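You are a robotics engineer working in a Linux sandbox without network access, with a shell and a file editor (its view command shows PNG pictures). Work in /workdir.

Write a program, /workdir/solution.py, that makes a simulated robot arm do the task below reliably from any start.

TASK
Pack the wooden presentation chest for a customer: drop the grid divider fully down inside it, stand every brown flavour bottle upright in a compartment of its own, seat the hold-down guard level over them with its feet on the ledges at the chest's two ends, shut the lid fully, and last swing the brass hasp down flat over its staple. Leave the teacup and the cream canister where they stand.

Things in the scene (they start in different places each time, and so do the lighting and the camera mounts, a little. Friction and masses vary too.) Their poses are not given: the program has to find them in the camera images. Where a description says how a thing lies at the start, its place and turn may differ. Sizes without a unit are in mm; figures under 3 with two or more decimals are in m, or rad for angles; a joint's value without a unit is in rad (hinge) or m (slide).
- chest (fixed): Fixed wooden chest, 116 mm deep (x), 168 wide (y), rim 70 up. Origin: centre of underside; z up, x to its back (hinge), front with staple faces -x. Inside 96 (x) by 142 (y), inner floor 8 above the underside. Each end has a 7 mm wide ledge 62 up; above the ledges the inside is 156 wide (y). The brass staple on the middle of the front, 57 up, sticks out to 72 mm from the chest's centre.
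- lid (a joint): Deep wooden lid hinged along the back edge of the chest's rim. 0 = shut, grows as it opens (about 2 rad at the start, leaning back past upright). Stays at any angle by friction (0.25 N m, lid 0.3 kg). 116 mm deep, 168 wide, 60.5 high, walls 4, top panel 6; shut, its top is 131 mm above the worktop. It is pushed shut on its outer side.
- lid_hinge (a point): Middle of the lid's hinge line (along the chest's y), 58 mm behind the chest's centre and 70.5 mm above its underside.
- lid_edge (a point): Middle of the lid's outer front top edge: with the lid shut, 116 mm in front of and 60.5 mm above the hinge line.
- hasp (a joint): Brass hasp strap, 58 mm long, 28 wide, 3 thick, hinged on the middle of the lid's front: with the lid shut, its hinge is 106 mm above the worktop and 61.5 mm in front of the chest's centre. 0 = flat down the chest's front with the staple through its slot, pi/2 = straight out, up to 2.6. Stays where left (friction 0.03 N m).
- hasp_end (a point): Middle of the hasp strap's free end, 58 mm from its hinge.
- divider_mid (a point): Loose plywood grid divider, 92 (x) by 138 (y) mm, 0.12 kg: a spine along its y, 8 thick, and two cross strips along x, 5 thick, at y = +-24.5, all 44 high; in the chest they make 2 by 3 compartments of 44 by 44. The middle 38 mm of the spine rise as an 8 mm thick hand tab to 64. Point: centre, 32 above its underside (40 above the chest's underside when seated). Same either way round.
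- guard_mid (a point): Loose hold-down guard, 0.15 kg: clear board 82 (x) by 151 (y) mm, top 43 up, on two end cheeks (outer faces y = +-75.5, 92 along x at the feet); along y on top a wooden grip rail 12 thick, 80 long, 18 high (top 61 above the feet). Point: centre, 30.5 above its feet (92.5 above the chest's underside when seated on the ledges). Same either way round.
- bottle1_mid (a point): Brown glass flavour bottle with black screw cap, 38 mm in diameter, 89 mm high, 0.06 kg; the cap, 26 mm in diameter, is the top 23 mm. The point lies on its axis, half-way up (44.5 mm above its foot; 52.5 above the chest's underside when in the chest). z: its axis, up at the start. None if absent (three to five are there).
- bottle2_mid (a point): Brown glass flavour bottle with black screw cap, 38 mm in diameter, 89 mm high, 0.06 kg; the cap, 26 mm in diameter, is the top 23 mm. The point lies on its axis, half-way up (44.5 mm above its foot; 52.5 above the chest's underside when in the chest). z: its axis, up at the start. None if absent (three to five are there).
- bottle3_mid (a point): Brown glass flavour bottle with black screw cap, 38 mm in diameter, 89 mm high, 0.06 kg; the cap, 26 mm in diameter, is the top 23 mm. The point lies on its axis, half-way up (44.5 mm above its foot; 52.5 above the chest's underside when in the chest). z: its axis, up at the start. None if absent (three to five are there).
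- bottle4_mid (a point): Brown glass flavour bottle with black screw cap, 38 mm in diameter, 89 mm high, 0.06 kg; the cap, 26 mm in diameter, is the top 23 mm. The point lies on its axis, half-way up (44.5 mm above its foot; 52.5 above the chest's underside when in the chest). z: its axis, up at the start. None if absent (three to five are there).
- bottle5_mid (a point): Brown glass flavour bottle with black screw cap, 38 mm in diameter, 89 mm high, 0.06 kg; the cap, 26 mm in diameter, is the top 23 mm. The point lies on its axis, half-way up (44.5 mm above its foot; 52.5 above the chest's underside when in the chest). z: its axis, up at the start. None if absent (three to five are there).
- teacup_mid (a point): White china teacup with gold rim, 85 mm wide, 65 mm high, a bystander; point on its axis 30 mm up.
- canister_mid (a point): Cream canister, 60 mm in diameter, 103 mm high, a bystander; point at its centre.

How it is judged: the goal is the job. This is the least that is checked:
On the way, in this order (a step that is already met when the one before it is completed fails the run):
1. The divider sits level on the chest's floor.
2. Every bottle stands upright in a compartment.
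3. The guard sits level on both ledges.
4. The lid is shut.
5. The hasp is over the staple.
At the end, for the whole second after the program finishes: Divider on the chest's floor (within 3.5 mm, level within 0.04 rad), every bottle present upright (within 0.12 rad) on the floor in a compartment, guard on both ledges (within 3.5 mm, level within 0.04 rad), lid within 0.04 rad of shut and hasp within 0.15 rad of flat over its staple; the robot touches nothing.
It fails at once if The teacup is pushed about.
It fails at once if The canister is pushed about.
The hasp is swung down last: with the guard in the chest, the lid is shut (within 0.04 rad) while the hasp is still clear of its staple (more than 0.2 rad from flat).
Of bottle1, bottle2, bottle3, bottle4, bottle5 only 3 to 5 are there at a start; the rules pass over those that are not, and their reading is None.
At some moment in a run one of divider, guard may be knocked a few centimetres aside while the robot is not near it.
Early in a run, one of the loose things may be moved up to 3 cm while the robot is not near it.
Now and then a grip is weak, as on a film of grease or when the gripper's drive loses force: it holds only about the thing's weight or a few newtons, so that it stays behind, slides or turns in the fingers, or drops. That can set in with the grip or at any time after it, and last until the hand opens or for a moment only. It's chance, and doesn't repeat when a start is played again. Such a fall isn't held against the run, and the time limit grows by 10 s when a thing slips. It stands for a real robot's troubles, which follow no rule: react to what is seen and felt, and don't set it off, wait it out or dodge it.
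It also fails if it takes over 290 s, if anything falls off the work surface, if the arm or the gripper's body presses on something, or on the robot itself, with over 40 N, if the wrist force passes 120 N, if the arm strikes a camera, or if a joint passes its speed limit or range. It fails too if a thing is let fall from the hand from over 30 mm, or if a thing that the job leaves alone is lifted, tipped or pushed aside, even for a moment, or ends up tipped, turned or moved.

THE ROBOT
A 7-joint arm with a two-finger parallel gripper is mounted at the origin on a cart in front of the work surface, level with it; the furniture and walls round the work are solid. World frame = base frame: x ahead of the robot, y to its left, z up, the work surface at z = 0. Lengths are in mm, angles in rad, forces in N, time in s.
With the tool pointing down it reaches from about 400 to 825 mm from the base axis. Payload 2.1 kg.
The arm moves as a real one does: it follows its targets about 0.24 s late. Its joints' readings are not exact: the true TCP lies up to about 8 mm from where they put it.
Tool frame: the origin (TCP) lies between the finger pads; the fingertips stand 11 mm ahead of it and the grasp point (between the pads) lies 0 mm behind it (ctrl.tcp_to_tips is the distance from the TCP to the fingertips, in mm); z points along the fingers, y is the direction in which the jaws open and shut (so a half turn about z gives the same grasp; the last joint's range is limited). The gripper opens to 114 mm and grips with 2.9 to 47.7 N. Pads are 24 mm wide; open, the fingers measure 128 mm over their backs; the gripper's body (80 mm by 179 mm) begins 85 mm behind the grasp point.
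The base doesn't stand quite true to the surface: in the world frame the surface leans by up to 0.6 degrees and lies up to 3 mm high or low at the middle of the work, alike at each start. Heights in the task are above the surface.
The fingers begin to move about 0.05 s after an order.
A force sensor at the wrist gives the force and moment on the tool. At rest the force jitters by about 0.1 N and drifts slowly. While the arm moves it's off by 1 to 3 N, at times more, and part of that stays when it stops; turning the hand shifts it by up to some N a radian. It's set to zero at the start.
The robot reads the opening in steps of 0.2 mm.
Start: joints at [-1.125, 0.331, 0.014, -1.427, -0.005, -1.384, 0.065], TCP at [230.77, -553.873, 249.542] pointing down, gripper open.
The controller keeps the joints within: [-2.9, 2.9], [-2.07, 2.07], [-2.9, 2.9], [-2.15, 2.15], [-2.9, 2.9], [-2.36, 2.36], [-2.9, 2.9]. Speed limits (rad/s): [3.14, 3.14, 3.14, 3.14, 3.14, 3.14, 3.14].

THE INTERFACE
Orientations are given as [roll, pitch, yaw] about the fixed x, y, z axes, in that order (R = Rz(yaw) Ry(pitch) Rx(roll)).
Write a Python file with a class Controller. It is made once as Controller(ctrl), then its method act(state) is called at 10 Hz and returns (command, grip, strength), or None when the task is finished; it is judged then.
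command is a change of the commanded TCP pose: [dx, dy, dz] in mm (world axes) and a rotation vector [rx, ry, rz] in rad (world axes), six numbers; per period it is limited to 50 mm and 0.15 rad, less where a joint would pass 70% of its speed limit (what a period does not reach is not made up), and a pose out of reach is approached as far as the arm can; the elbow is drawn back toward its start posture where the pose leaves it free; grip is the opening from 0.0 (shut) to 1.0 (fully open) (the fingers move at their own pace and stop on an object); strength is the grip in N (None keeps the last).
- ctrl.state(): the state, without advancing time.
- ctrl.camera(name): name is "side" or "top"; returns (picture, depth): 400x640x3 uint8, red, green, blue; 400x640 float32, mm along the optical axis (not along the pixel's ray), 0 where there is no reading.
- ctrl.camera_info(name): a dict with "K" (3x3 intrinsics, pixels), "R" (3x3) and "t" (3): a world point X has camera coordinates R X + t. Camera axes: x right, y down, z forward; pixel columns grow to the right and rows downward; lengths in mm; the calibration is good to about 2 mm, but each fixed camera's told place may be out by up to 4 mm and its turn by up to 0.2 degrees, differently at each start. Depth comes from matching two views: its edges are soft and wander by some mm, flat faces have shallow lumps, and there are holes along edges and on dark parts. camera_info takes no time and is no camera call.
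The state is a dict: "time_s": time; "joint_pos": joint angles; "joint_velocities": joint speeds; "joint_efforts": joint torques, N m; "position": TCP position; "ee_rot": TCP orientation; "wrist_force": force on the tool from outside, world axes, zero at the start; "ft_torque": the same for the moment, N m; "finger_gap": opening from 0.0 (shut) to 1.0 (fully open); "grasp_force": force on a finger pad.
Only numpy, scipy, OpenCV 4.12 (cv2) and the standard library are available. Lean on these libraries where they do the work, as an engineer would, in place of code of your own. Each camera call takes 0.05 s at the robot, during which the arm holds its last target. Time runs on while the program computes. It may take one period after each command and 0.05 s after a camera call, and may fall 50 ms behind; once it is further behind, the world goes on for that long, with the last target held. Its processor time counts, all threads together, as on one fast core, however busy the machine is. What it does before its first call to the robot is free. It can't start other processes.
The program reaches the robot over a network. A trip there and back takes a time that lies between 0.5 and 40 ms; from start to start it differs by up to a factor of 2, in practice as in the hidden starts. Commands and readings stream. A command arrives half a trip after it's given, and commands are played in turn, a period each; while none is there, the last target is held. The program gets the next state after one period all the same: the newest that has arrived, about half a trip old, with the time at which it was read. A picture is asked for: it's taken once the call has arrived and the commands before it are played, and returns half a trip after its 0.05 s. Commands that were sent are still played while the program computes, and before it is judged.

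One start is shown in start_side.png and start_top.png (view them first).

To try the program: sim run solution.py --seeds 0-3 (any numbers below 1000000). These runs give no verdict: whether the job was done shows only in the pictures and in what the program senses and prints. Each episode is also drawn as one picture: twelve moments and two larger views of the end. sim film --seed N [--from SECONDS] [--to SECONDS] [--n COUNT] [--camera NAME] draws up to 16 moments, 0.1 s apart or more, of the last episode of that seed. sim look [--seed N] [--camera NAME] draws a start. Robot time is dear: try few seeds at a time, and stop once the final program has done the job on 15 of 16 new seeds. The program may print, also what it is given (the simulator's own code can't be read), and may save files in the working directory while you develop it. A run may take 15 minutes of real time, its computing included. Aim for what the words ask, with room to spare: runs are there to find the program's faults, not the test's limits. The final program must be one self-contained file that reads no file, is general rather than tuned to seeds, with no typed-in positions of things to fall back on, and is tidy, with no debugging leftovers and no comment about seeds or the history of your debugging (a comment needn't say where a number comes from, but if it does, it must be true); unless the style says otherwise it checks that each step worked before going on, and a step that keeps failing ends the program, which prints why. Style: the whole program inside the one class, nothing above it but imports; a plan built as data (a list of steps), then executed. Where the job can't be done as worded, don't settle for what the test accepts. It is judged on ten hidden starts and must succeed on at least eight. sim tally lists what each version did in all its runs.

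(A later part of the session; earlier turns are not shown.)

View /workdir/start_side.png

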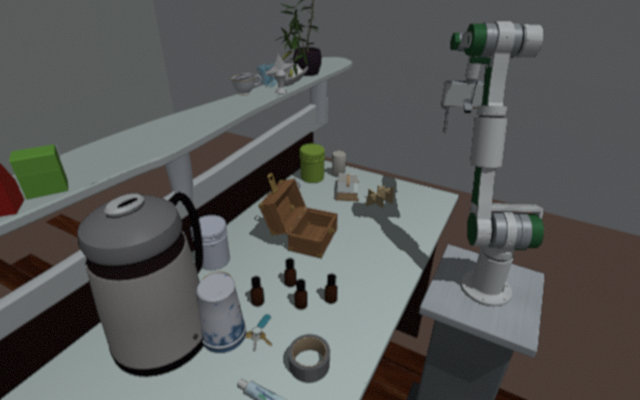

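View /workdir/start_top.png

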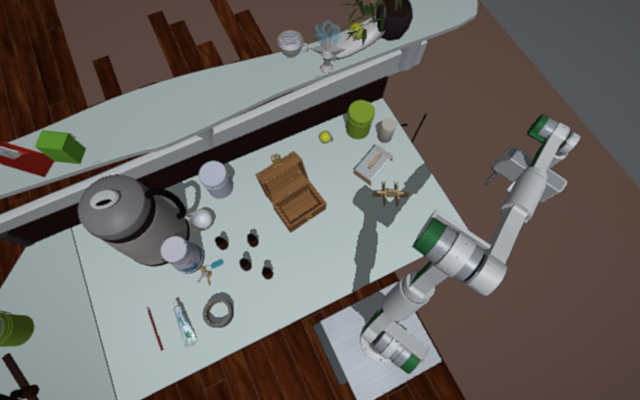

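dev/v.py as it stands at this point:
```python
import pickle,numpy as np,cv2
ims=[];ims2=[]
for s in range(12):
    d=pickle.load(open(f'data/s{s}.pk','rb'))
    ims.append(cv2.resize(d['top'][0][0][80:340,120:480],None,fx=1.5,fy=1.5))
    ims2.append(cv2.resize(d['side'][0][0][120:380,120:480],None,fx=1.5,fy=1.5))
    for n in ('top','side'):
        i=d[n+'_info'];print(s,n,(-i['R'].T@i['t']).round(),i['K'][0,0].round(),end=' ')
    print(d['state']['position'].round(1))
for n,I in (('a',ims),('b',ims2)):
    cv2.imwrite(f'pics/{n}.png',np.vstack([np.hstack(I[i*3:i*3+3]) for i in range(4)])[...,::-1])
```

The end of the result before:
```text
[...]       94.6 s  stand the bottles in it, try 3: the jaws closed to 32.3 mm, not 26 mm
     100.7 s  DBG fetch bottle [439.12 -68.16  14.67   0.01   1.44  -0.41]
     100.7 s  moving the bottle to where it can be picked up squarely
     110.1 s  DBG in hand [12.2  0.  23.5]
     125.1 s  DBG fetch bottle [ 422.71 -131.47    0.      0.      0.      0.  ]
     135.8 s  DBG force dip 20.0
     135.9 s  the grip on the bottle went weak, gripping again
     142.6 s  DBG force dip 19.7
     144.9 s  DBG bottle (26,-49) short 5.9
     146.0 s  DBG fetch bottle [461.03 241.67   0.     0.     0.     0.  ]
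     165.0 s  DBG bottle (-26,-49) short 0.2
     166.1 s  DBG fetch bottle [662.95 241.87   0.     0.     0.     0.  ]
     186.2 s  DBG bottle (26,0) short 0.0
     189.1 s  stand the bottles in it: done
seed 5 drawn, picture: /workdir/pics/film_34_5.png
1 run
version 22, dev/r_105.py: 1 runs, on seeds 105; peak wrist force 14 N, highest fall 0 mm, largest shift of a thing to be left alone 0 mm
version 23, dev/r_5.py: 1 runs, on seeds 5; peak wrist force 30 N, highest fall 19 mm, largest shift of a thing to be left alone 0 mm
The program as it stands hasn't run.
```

```bash
cd /workdir && md5sum solution.py && printf '%s\n' 200 201 202 | xargs -P3 -I{} sh -c 'sim run solution.py --seeds {} > data/f{}.txt 2>&1'; cat data/f20[0-2].txt
```

```text
155eb094b999d71fdb474262ef9dd504  solution.py
seed 200: ran (145.72 s, 2.23 s of it while the program computed)
  peaks (forces smoothed over 0.04 s; joint_speed as a share of its limit): {'wrist_N': 12.72, 'joint_speed': 0.47}
  printed:
       0.0 s  3 bottles in sight
       2.5 s  find the chest: done
      17.9 s  locate the chest by touch: done
      40.7 s  drop in the divider: done
     103.3 s  stand the bottles in it: done
     125.9 s  seat the guard: done
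     135.1 s  shut the lid: done
     144.4 s  swing the hasp down: done
seed 200 drawn, picture: /workdir/pics/film_36_200.png
1 run
seed 201: ran (178.07 s, 1.95 s of it while the program computed)
  peaks (forces smoothed over 0.04 s; joint_speed as a share of its limit): {'wrist_N': 15.44, 'joint_speed': 0.41}
  printed:
       0.0 s  4 bottles in sight
       2.5 s  find the chest: done
      17.7 s  locate the chest by touch: done
      40.7 s  drop in the divider: done
      60.1 s  moving the bottle to where it can be picked up squarely
     137.1 s  stand the bottles in it: done
     158.3 s  seat the guard: done
     167.6 s  shut the lid: done
     176.8 s  swing the hasp down: done
seed 201 drawn, picture: /workdir/pics/film_37_201.png
1 run
seed 202: ran (185.12 s, 2.71 s of it while the program computed)
  peaks (forces smoothed over 0.04 s; joint_speed as a share of its limit): {'wrist_N': 12.66, 'joint_speed': 0.44}
  printed:
       0.0 s  4 bottles in sight
       2.5 s  find the chest: done
      17.0 s  locate the chest by touch: done
      39.7 s  drop in the divider: done
      79.9 s  moving the bottle to where it can be picked up squarely
     126.4 s  the grip on the bottle went weak, gripping again
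     140.7 s  stand the bottles in it: done
     151.2 s  the grip on the guard went weak, gripping again
     165.4 s  seat the guard: done
     174.4 s  shut the lid: done
     183.8 s  swing the hasp down: done
seed 202 drawn, picture: /workdir/pics/film_35_202.png
1 run
```

View /workdir/pics/film_36_200.png

View /workdir/pics/film_37_201.png

View /workdir/pics/film_35_202.png

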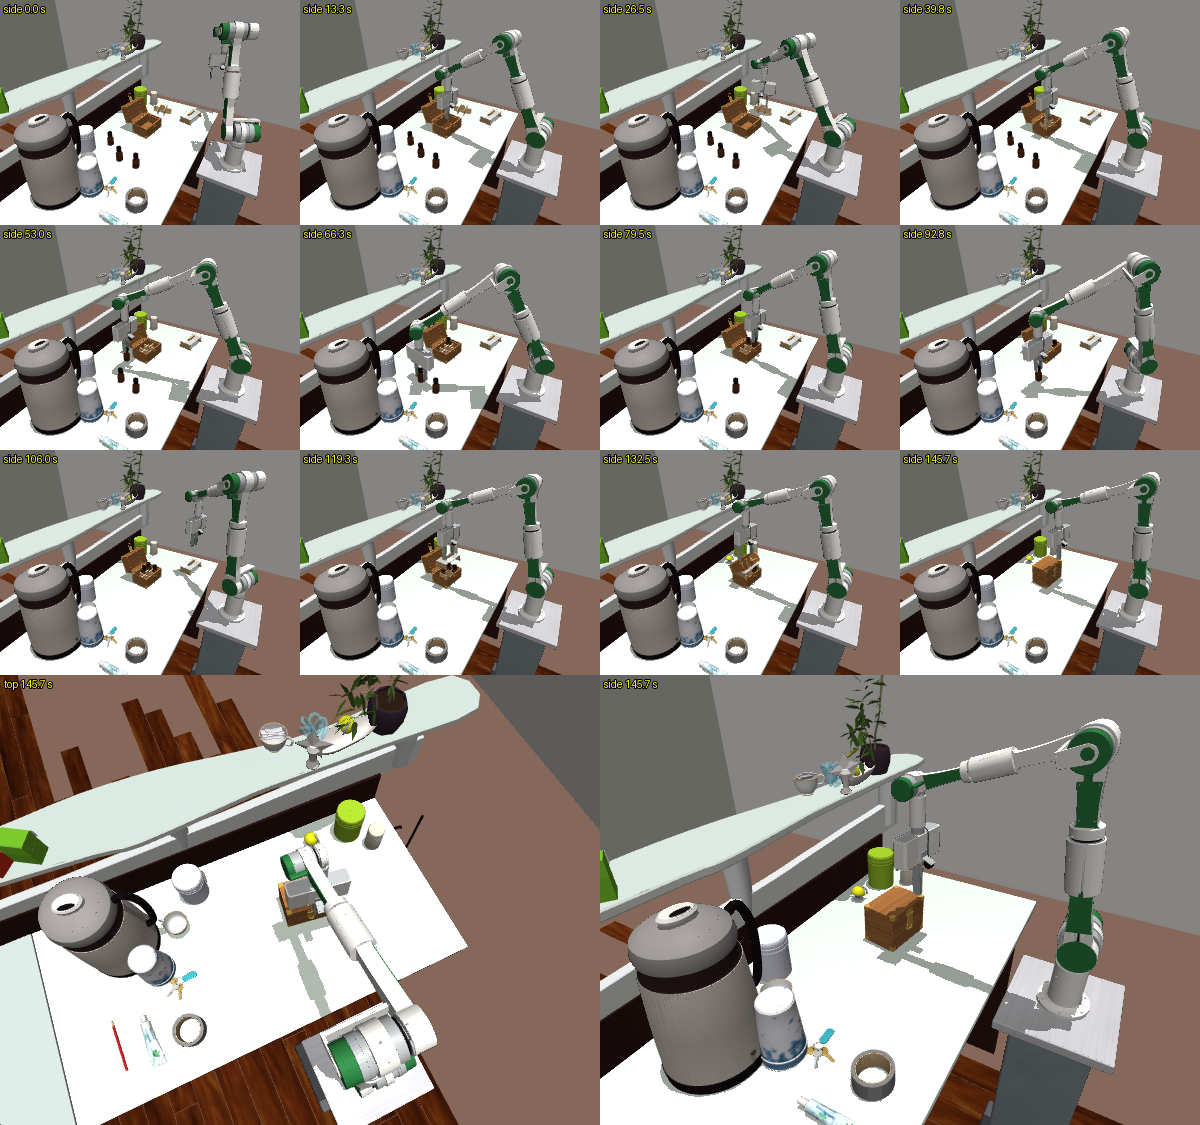

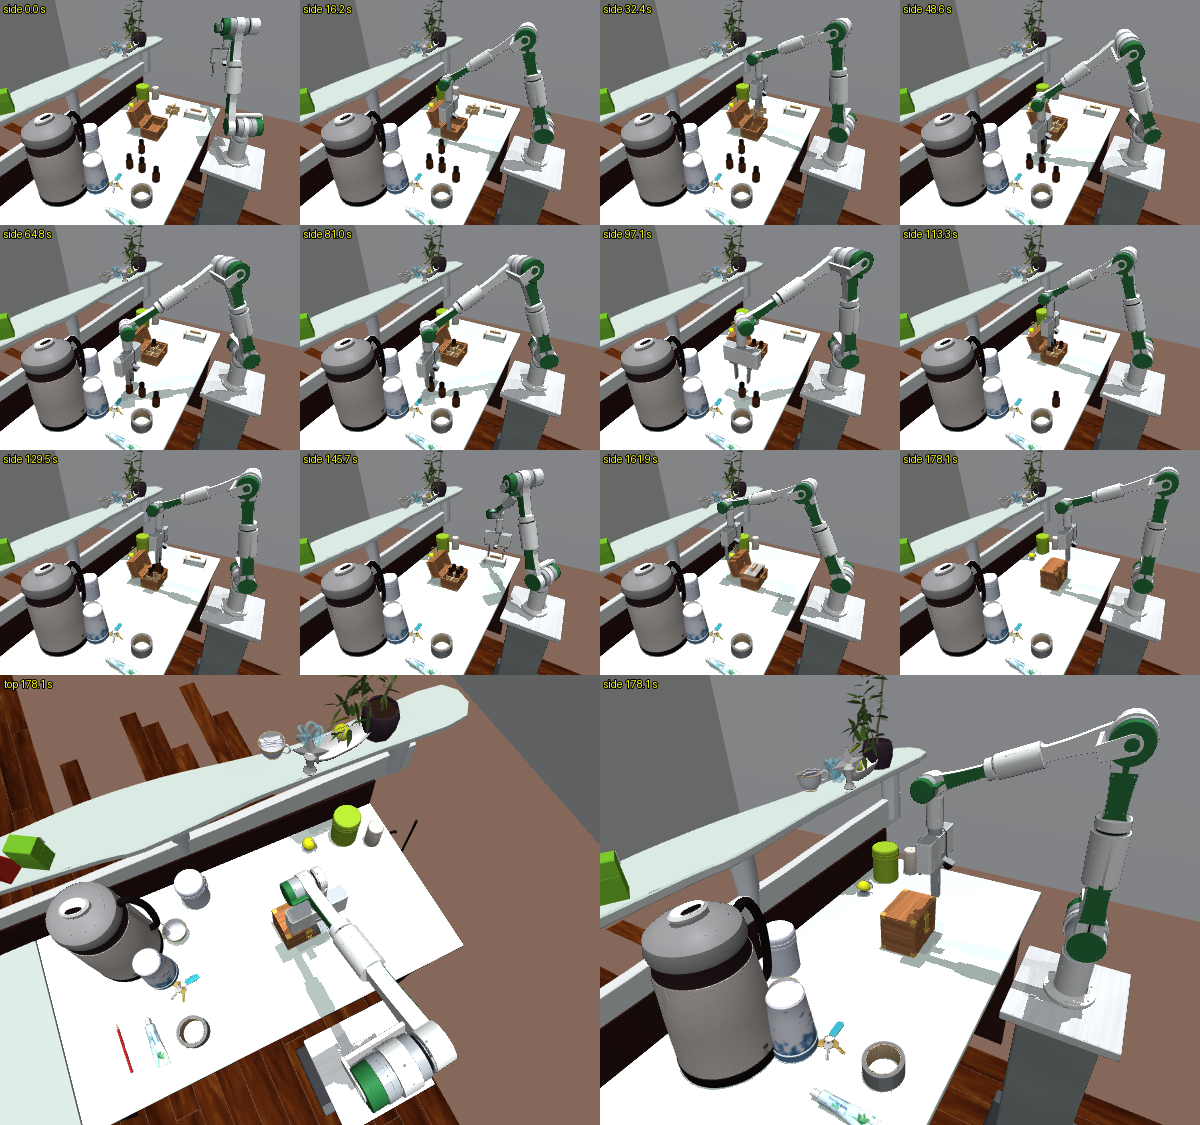

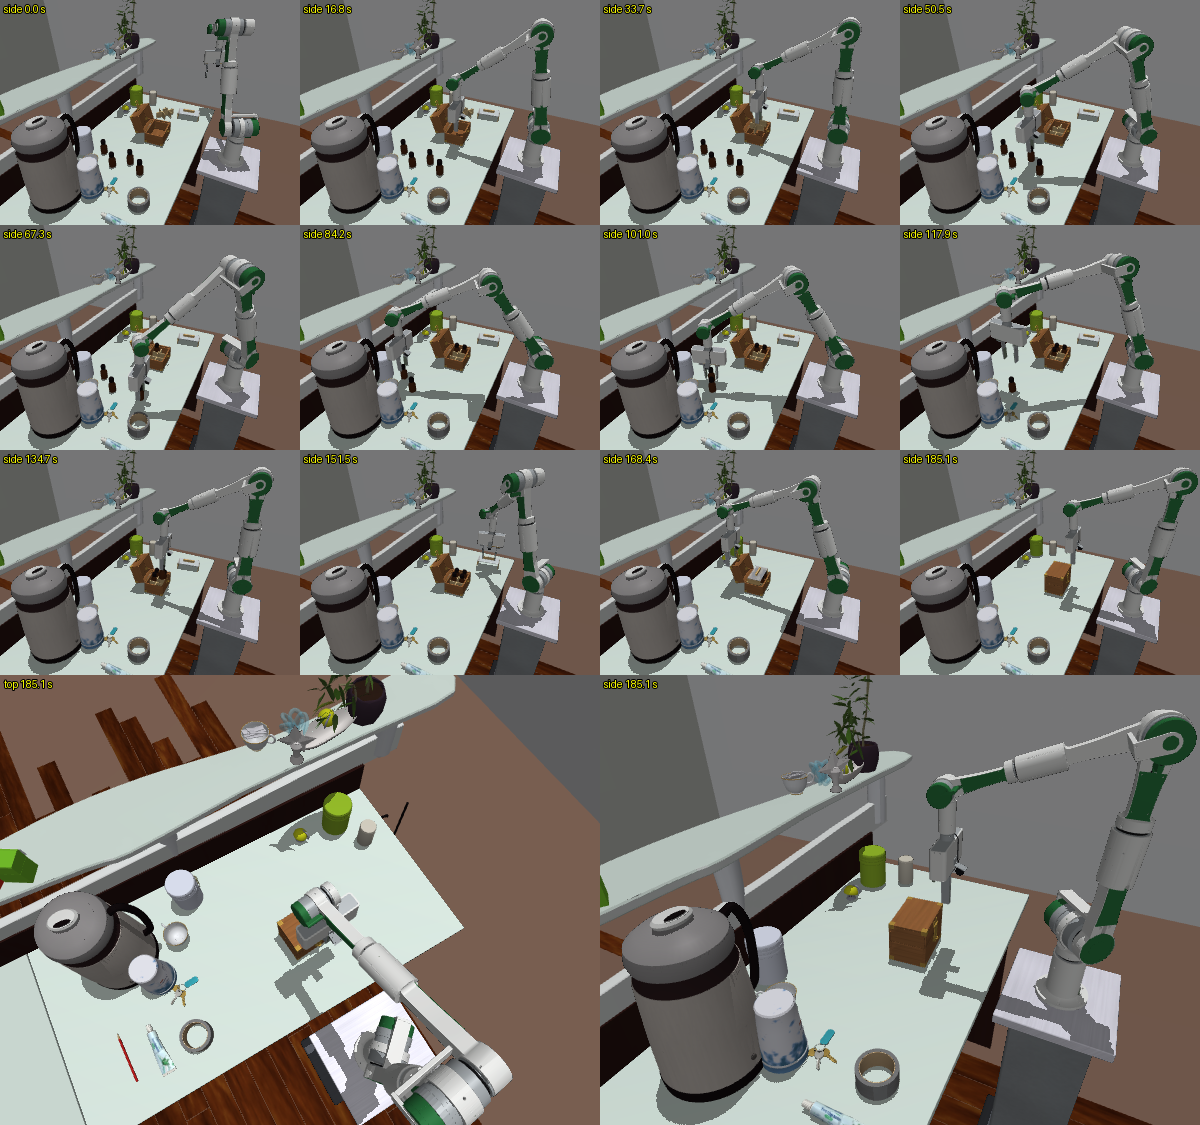

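```bash
cd /workdir && printf '%s\n' 203 204 205 | xargs -P3 -I{} sh -c 'sim run solution.py --seeds {} > data/f{}.txt 2>&1'; cat data/f20[3-5].txt; sim tally | tail -2
```

```text
seed 203: ran (191.3 s, 2.66 s of it while the program computed)
  peaks (forces smoothed over 0.04 s; joint_speed as a share of its limit): {'wrist_N': 17.62, 'joint_speed': 0.52}
  printed:
       0.0 s  5 bottles in sight
       2.5 s  find the chest: done
      17.4 s  locate the chest by touch: done
      41.4 s  drop in the divider: done
     148.6 s  stand the bottles in it: done
     171.2 s  seat the guard: done
     180.4 s  shut the lid: done
     190.0 s  swing the hasp down: done
seed 203 drawn, picture: /workdir/pics/film_39_203.png
1 run
seed 204: ran (183.24 s, 2.27 s of it while the program computed)
  peaks (forces smoothed over 0.04 s; joint_speed as a share of its limit): {'wrist_N': 13.92, 'joint_speed': 0.38}
  printed:
       0.0 s  5 bottles in sight
       2.5 s  find the chest: done
      17.0 s  locate the chest by touch: done
      38.8 s  drop in the divider: done
     141.6 s  stand the bottles in it: done
     163.2 s  seat the guard: done
     172.6 s  shut the lid: done
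     181.9 s  swing the hasp down: done
seed 204 drawn, picture: /workdir/pics/film_38_204.png
1 run
seed 205: ran (169.57 s, 3.02 s of it while the program computed)
  peaks (forces smoothed over 0.04 s; joint_speed as a share of its limit): {'wrist_N': 15.91, 'joint_speed': 0.48}
  printed:
       0.0 s  3 bottles in sight
       2.5 s  find the chest: done
      17.8 s  locate the chest by touch: done
      40.4 s  drop in the divider: done
      80.7 s  moving the bottle to where it can be picked up squarely
      85.7 s  the grip on the bottle went weak, gripping again
     120.2 s  stand the bottles in it: done
     149.9 s  seat the guard: done
     159.1 s  shut the lid: done
     168.3 s  swing the hasp down: done
seed 205 drawn, picture: /workdir/pics/film_40_205.png
1 run
version 23, dev/r_5.py: 1 runs, on seeds 5; peak wrist force 30 N, highest fall 19 mm, largest shift of a thing to be left alone 0 mm
version 24, solution.py as it stands: 6 runs, on seeds 200-205; peak wrist force 18 N, highest fall 0 mm, largest shift of a thing to be left alone 0 mm
```

```bash
cd /workdir && printf '%s\n' 206 207 208 | xargs -P3 -I{} sh -c 'sim run solution.py --seeds {} > data/f{}.txt 2>&1'; cat data/f20[6-8].txt; sim tally | tail -1
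```

```text
seed 206: ran (185.36 s, 2.98 s of it while the program computed)
  peaks (forces smoothed over 0.04 s; joint_speed as a share of its limit): {'wrist_N': 15.21, 'joint_speed': 0.53}
  printed:
       0.0 s  3 bottles in sight
       2.4 s  find the chest: done
      17.1 s  locate the chest by touch: done
      20.1 s  moving the divider to where it can be picked up squarely
      55.4 s  drop in the divider: done
      75.0 s  moving the bottle to where it can be picked up squarely
      81.0 s  stand the bottles in it, try 1: the bottle slipped out of the fingers
      84.6 s  moving the bottle to where it can be picked up squarely
     142.1 s  stand the bottles in it: done
     165.0 s  seat the guard: done
     174.5 s  shut the lid: done
     184.1 s  swing the hasp down: done
seed 206 drawn, picture: /workdir/pics/film_43_206.png
1 run
seed 207: ran (147.62 s, 2.07 s of it while the program computed)
  peaks (forces smoothed over 0.04 s; joint_speed as a share of its limit): {'wrist_N': 12.49, 'joint_speed': 0.38}
  printed:
       0.0 s  3 bottles in sight
       2.5 s  find the chest: done
      18.2 s  locate the chest by touch: done
      29.5 s  the grip on the divider went weak, gripping again
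      43.8 s  drop in the divider: done
     104.6 s  stand the bottles in it: done
     127.6 s  seat the guard: done
     137.0 s  shut the lid: done
     146.3 s  swing the hasp down: done
seed 207 drawn, picture: /workdir/pics/film_42_207.png
1 run
seed 208: ran (147.73 s, 1.97 s of it while the program computed)
  peaks (forces smoothed over 0.04 s; joint_speed as a share of its limit): {'wrist_N': 14.83, 'joint_speed': 0.39}
  printed:
       0.0 s  3 bottles in sight
       2.5 s  find the chest: done
      17.4 s  locate the chest by touch: done
      40.7 s  drop in the divider: done
     102.8 s  stand the bottles in it: done
     127.8 s  seat the guard: done
     137.2 s  shut the lid: done
     146.4 s  swing the hasp down: done
seed 208 drawn, picture: /workdir/pics/film_41_208.png
1 run
version 24, solution.py as it stands: 9 runs, on seeds 200-208; peak wrist force 18 N, highest fall 0 mm, largest shift of a thing to be left alone 0 mm
```

View /workdir/pics/film_43_206.png

```bash
cd /workdir && sim film --seed 206 --from 76 --to 92 --n 12 --camera side
```

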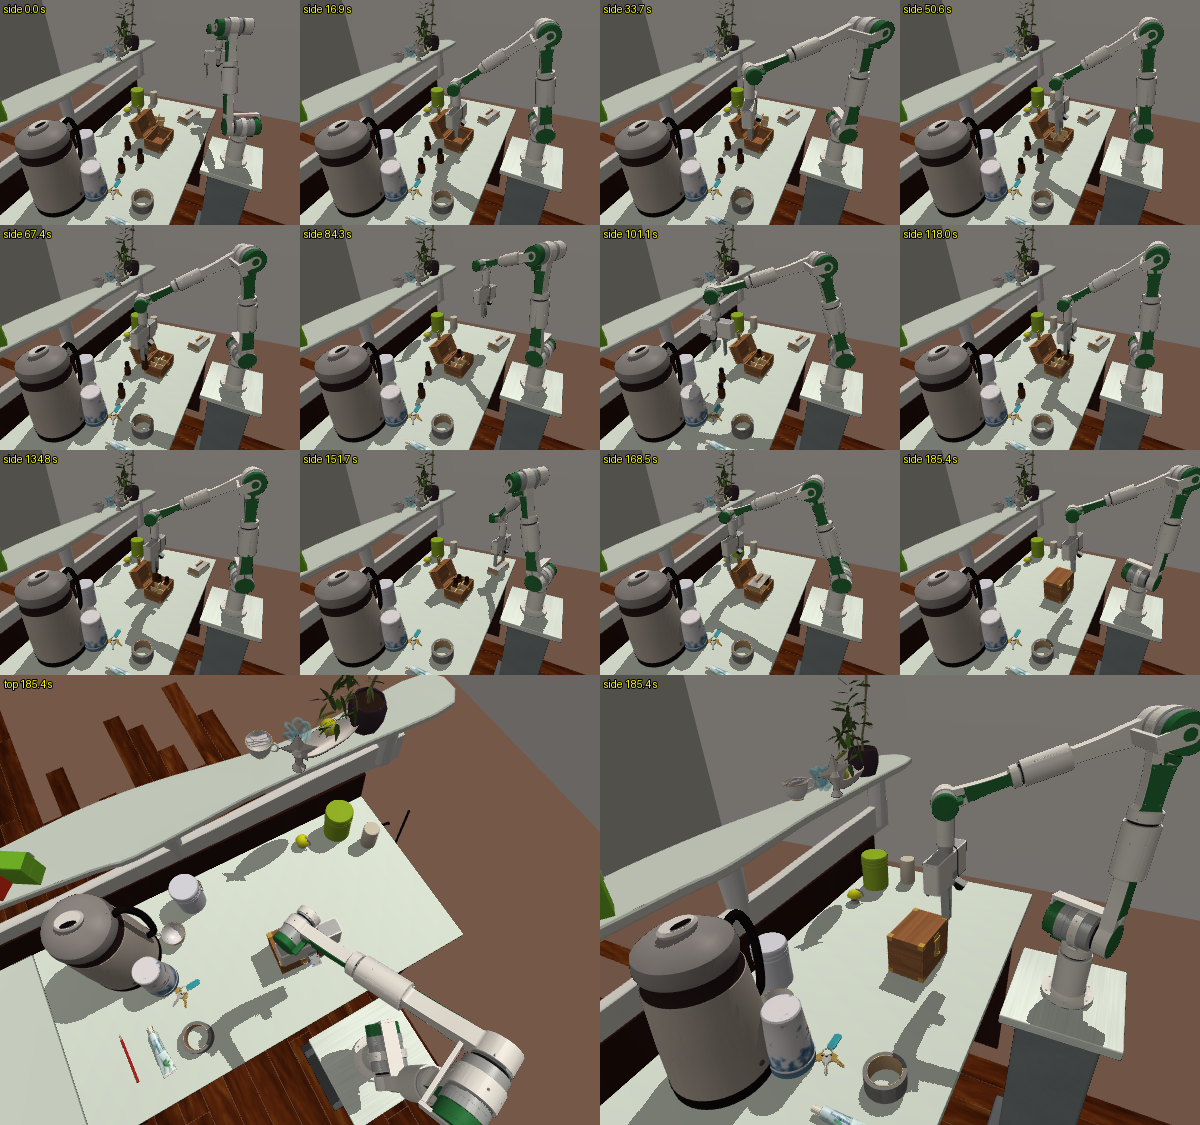

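```text
picture: /workdir/pics/part_1_206.png
```

```bash
cd /workdir && printf '%s\n' 209 210 211 | xargs -P3 -I{} sh -c 'sim run solution.py --seeds {} > data/f{}.txt 2>&1'; cat data/f209.txt data/f21[01].txt; sim tally | tail -1
```

```text
seed 209: ran (188.59 s, 1.97 s of it while the program computed)
  peaks (forces smoothed over 0.04 s; joint_speed as a share of its limit): {'wrist_N': 14.99, 'joint_speed': 0.49}
  printed:
       0.0 s  5 bottles in sight
       2.5 s  find the chest: done
      17.8 s  locate the chest by touch: done
      41.7 s  drop in the divider: done
     145.5 s  stand the bottles in it: done
     169.0 s  seat the guard: done
     178.0 s  shut the lid: done
     187.3 s  swing the hasp down: done
seed 209 drawn, picture: /workdir/pics/film_46_209.png
1 run
seed 210: ran (191.9 s, 3.08 s of it while the program computed)
  peaks (forces smoothed over 0.04 s; joint_speed as a share of its limit): {'wrist_N': 14.29, 'joint_speed': 0.38}
  printed:
       0.0 s  5 bottles in sight
       2.6 s  find the chest: done
      17.3 s  locate the chest by touch: done
      40.6 s  drop in the divider: done
      71.2 s  the grip on the bottle went weak, gripping again
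      74.2 s  the grip on the bottle went weak, gripping again
     150.1 s  stand the bottles in it: done
     172.2 s  seat the guard: done
     181.3 s  shut the lid: done
     190.6 s  swing the hasp down: done
seed 210 drawn, picture: /workdir/pics/film_45_210.png
1 run
seed 211: ran (149.87 s, 2.6 s of it while the program computed)
  peaks (forces smoothed over 0.04 s; joint_speed as a share of its limit): {'wrist_N': 14.98, 'joint_speed': 0.4}
  printed:
       0.0 s  3 bottles in sight
       2.4 s  find the chest: done
      17.5 s  locate the chest by touch: done
      44.9 s  drop in the divider: done
     107.8 s  stand the bottles in it: done
     130.1 s  seat the guard: done
     139.3 s  shut the lid: done
     148.6 s  swing the hasp down: done
seed 211 drawn, picture: /workdir/pics/film_44_211.png
1 run
version 24, solution.py as it stands: 12 runs, on seeds 200-211; peak wrist force 18 N, highest fall 0 mm, largest shift of a thing to be left alone 0 mm
```

```bash
cd /workdir && printf '%s\n' 212 213 214 215 | xargs -P2 -I{} sh -c 'sim run solution.py --seeds {} > data/f{}.txt 2>&1'; cat data/f21[2-5].txt; sim tally | tail -1
```

```text
seed 212: ran (145.64 s, 1.78 s of it while the program computed)
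  peaks (forces smoothed over 0.04 s; joint_speed as a share of its limit): {'wrist_N': 15.2, 'joint_speed': 0.5}
  printed:
       0.0 s  3 bottles in sight
       2.4 s  find the chest: done
      16.9 s  locate the chest by touch: done
      39.5 s  drop in the divider: done
      70.9 s  the grip on the bottle went weak, gripping again
     104.7 s  stand the bottles in it: done
     126.0 s  seat the guard: done
     135.0 s  shut the lid: done
     144.3 s  swing the hasp down: done
seed 212 drawn, picture: /workdir/pics/film_48_212.png
1 run
seed 213: ran (154.39 s, 1.27 s of it while the program computed)
  peaks (forces smoothed over 0.04 s; joint_speed as a share of its limit): {'wrist_N': 14.95, 'joint_speed': 0.52}
  printed:
       0.0 s  3 bottles in sight
       2.5 s  find the chest: done
      17.9 s  locate the chest by touch: done
      41.4 s  drop in the divider: done
      54.6 s  the grip on the bottle went weak, gripping again
      58.4 s  the grip on the bottle went weak, gripping again
     113.8 s  stand the bottles in it: done
     134.7 s  seat the guard: done
     143.8 s  shut the lid: done
     153.1 s  swing the hasp down: done
seed 213 drawn, picture: /workdir/pics/film_47_213.png
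1 run
seed 214: ran (151.52 s, 1.09 s of it while the program computed)
  peaks (forces smoothed over 0.04 s; joint_speed as a share of its limit): {'wrist_N': 17.1, 'joint_speed': 0.53}
  printed:
       0.0 s  3 bottles in sight
       2.5 s  find the chest: done
      17.3 s  locate the chest by touch: done
      40.5 s  drop in the divider: done
      96.2 s  the grip on the bottle went weak, gripping again
     110.6 s  stand the bottles in it: done
     131.6 s  seat the guard: done
     140.8 s  shut the lid: done
     150.2 s  swing the hasp down: done
seed 214 drawn, picture: /workdir/pics/film_49_214.png
1 run
seed 215: ran (177.63 s, 2.61 s of it while the program computed)
  peaks (forces smoothed over 0.04 s; joint_speed as a share of its limit): {'wrist_N': 14.65, 'joint_speed': 0.53}
  printed:
       0.0 s  4 bottles in sight
       2.5 s  find the chest: done
      16.8 s  locate the chest by touch: done
      28.5 s  the grip on the divider went weak, gripping again
      43.0 s  drop in the divider: done
     130.8 s  stand the bottles in it: done
     157.8 s  seat the guard: done
     166.9 s  shut the lid: done
     176.3 s  swing the hasp down: done
seed 215 drawn, picture: /workdir/pics/film_50_215.png
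1 run
version 24, solution.py as it stands: 16 runs, on seeds 200-215; peak wrist force 18 N, highest fall 0 mm, largest shift of a thing to be left alone 0 mm
```

```bash
cd /workdir && python3 - <<'E'
import cv2,glob,numpy as np
tiles=[];tops=[]
for s in range(200,216):
    im=cv2.imread(glob.glob(f'pics/film_*_{s}.png')[0])
    c=im[675+160:675+400,600+150:600+450]
    c=cv2.resize(c,None,fx=1.4,fy=1.4,interpolation=cv2.INTER_CUBIC)
    cv2.putText(c,str(s),(5,22),0,0.8,(0,255,255),2);tiles.append(c)
    t=im[675+90:675+400,60:480].copy();cv2.putText(t,str(s),(5,22),0,0.8,(0,255,255),2);tops.append(t)
for n,T in (('ends',tiles),('tops',tops)):
    cv2.imwrite(f'pics/{n}.png',np.vstack([np.hstack(T[i:i+4]) for i in range(0,16,4)]))
E
md5sum solution.py; grep -n -i -E "seed|dbg|debug|open\(|todo" solution.py; grep -h -c "went weak" data/f2*.txt | paste -sd+ | bc; grep -l "went weak" data/f2*.txt | wc -l; grep -c "moving the" data/f2*.txt | grep -v ":0"
```

View /workdir/pics/ends.png

View /workdir/pics/tops.png

```text
155eb094b999d71fdb474262ef9dd504  solution.py
8
data/f201.txt:1
data/f202.txt:1
data/f205.txt:1
data/f206.txt:3
bash: bc: command not found
```

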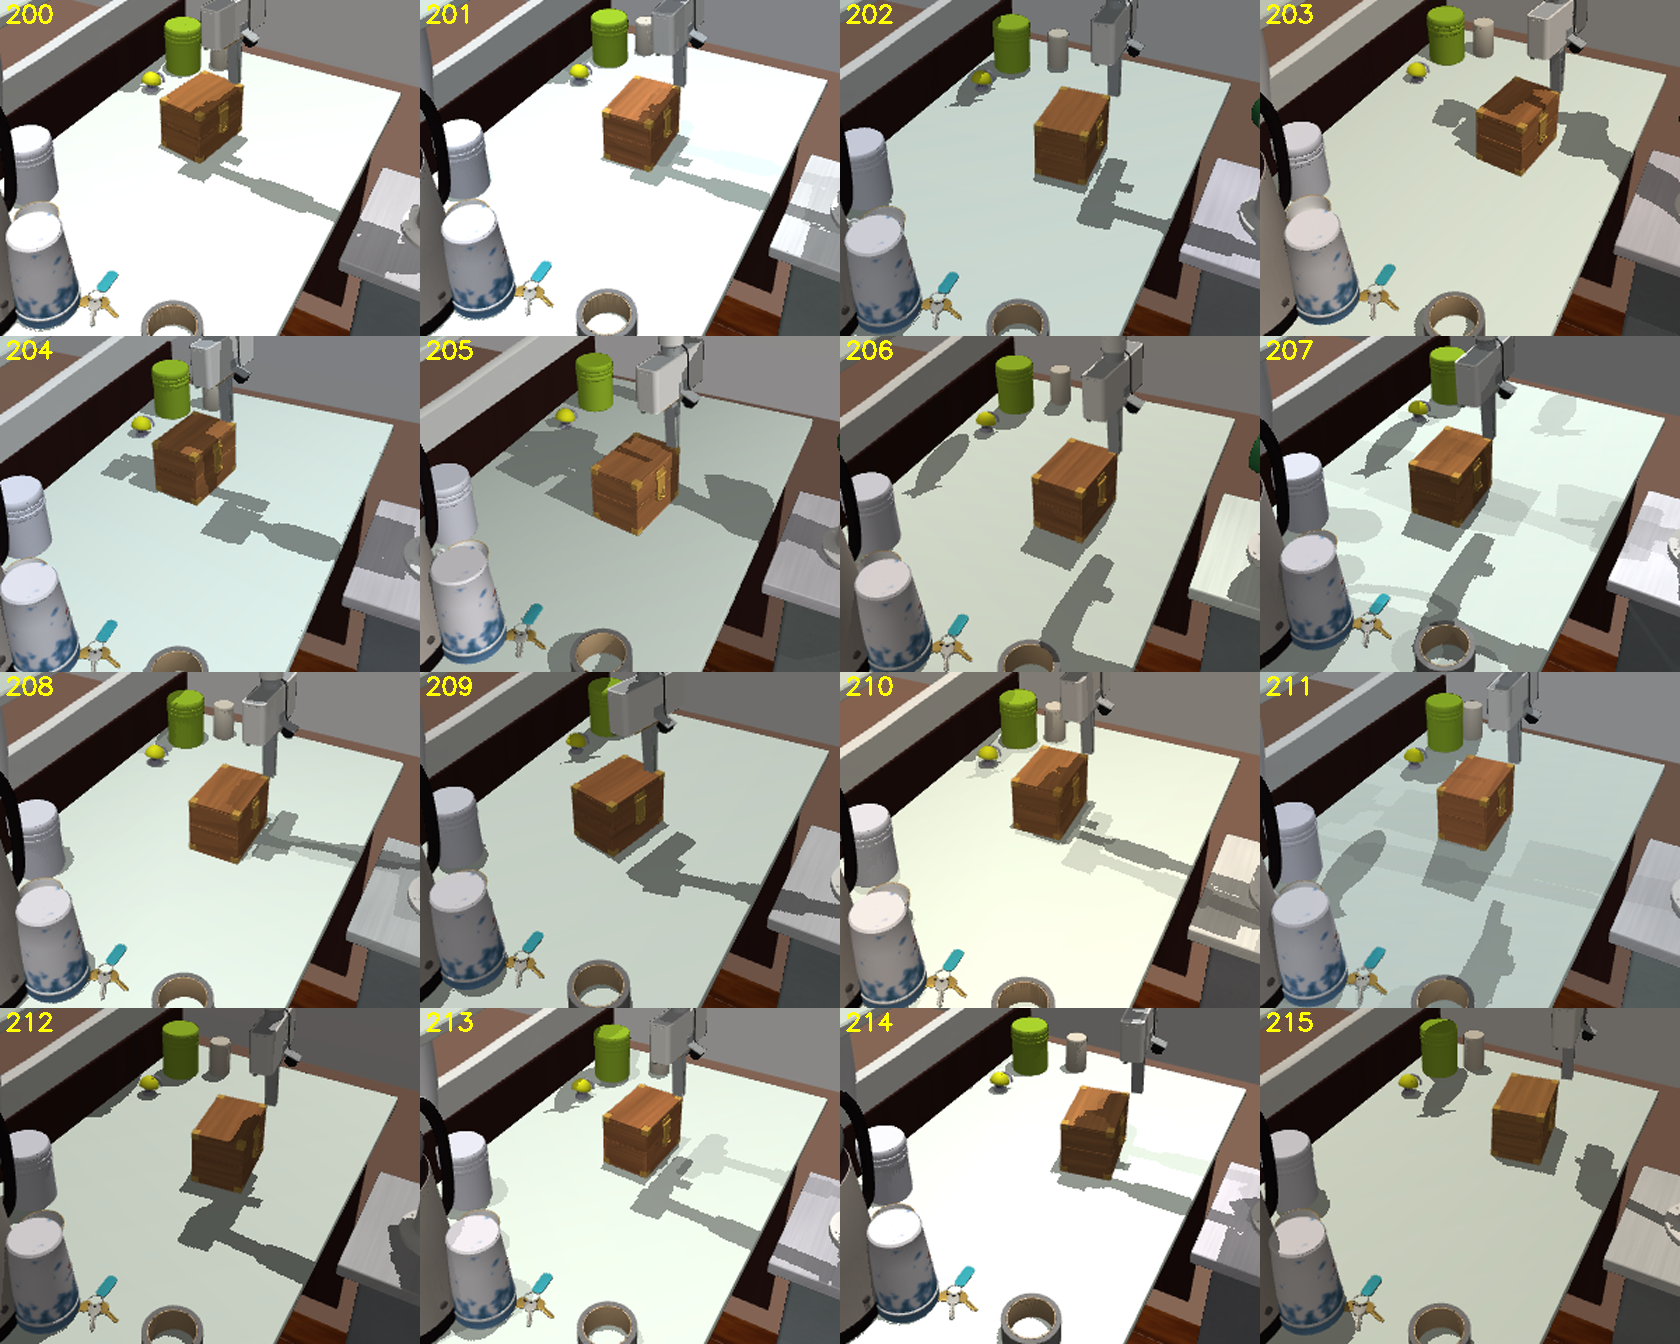

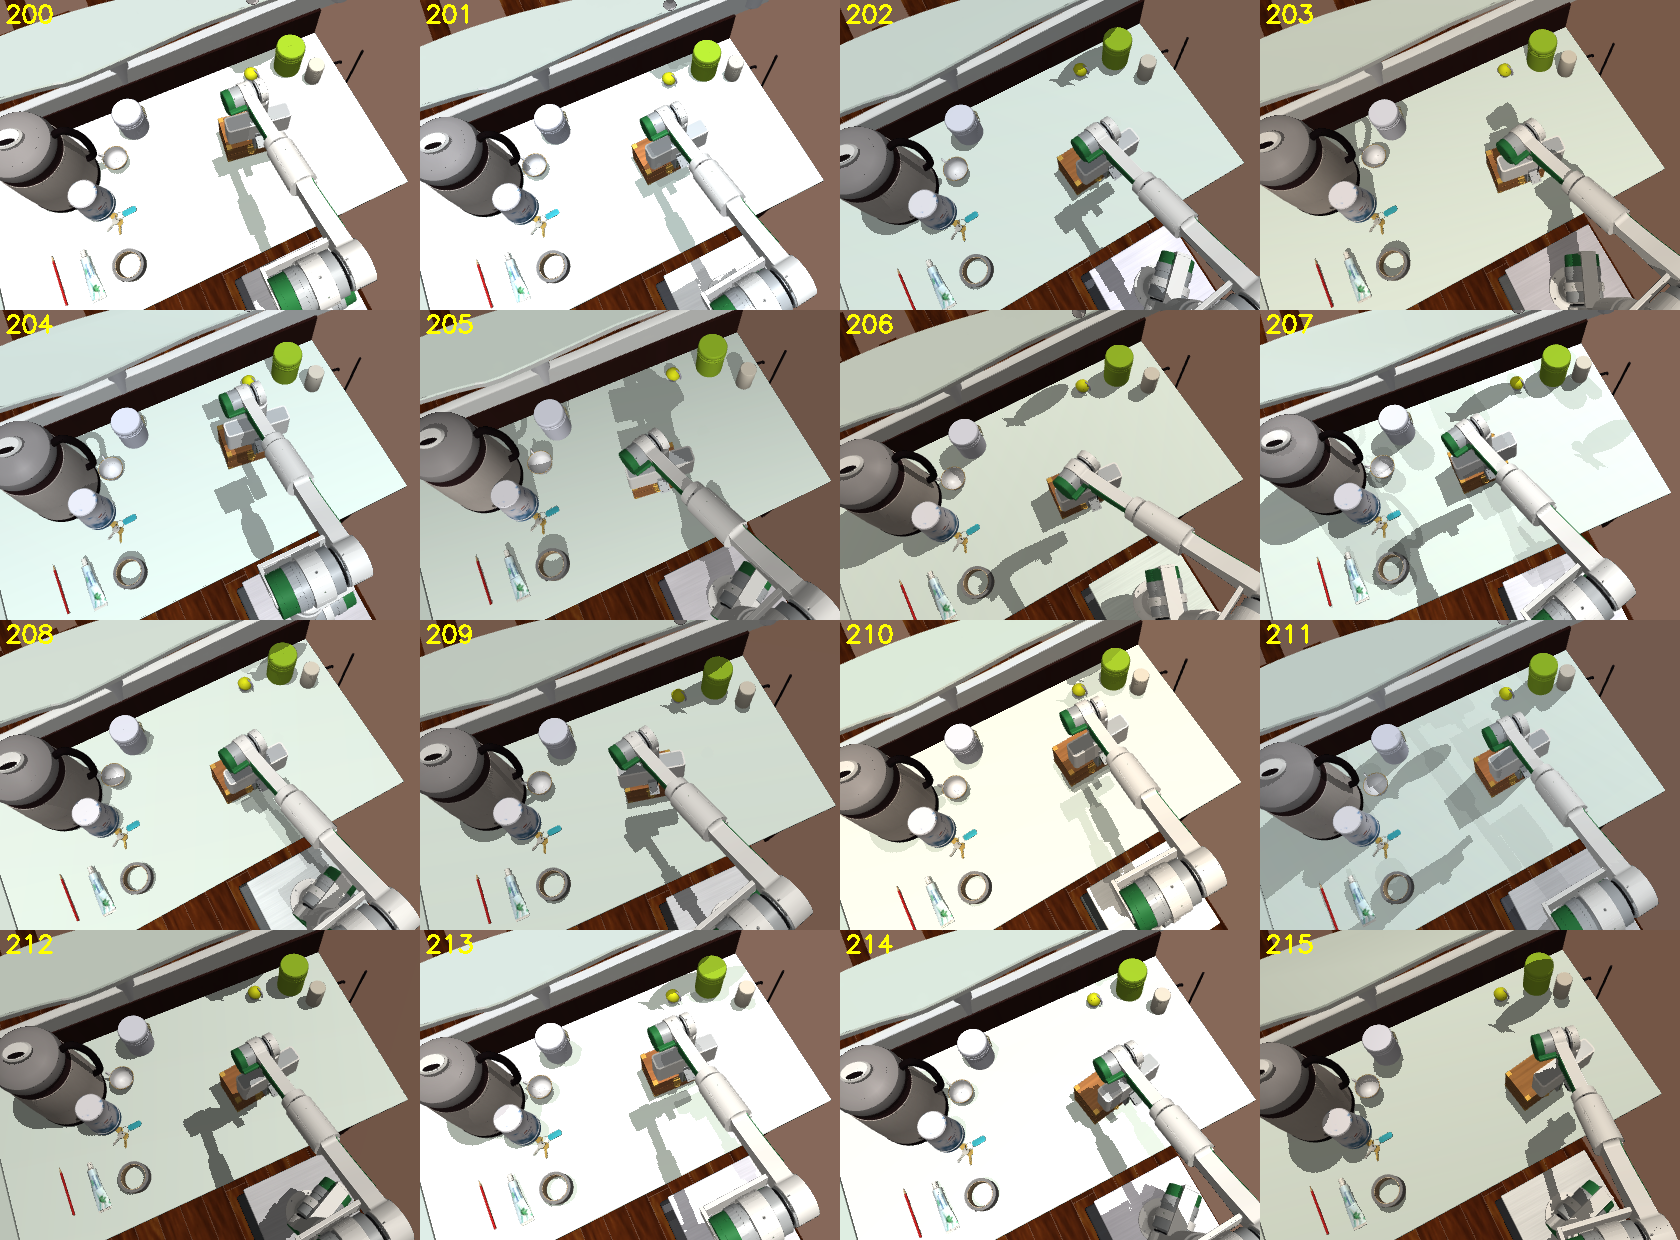

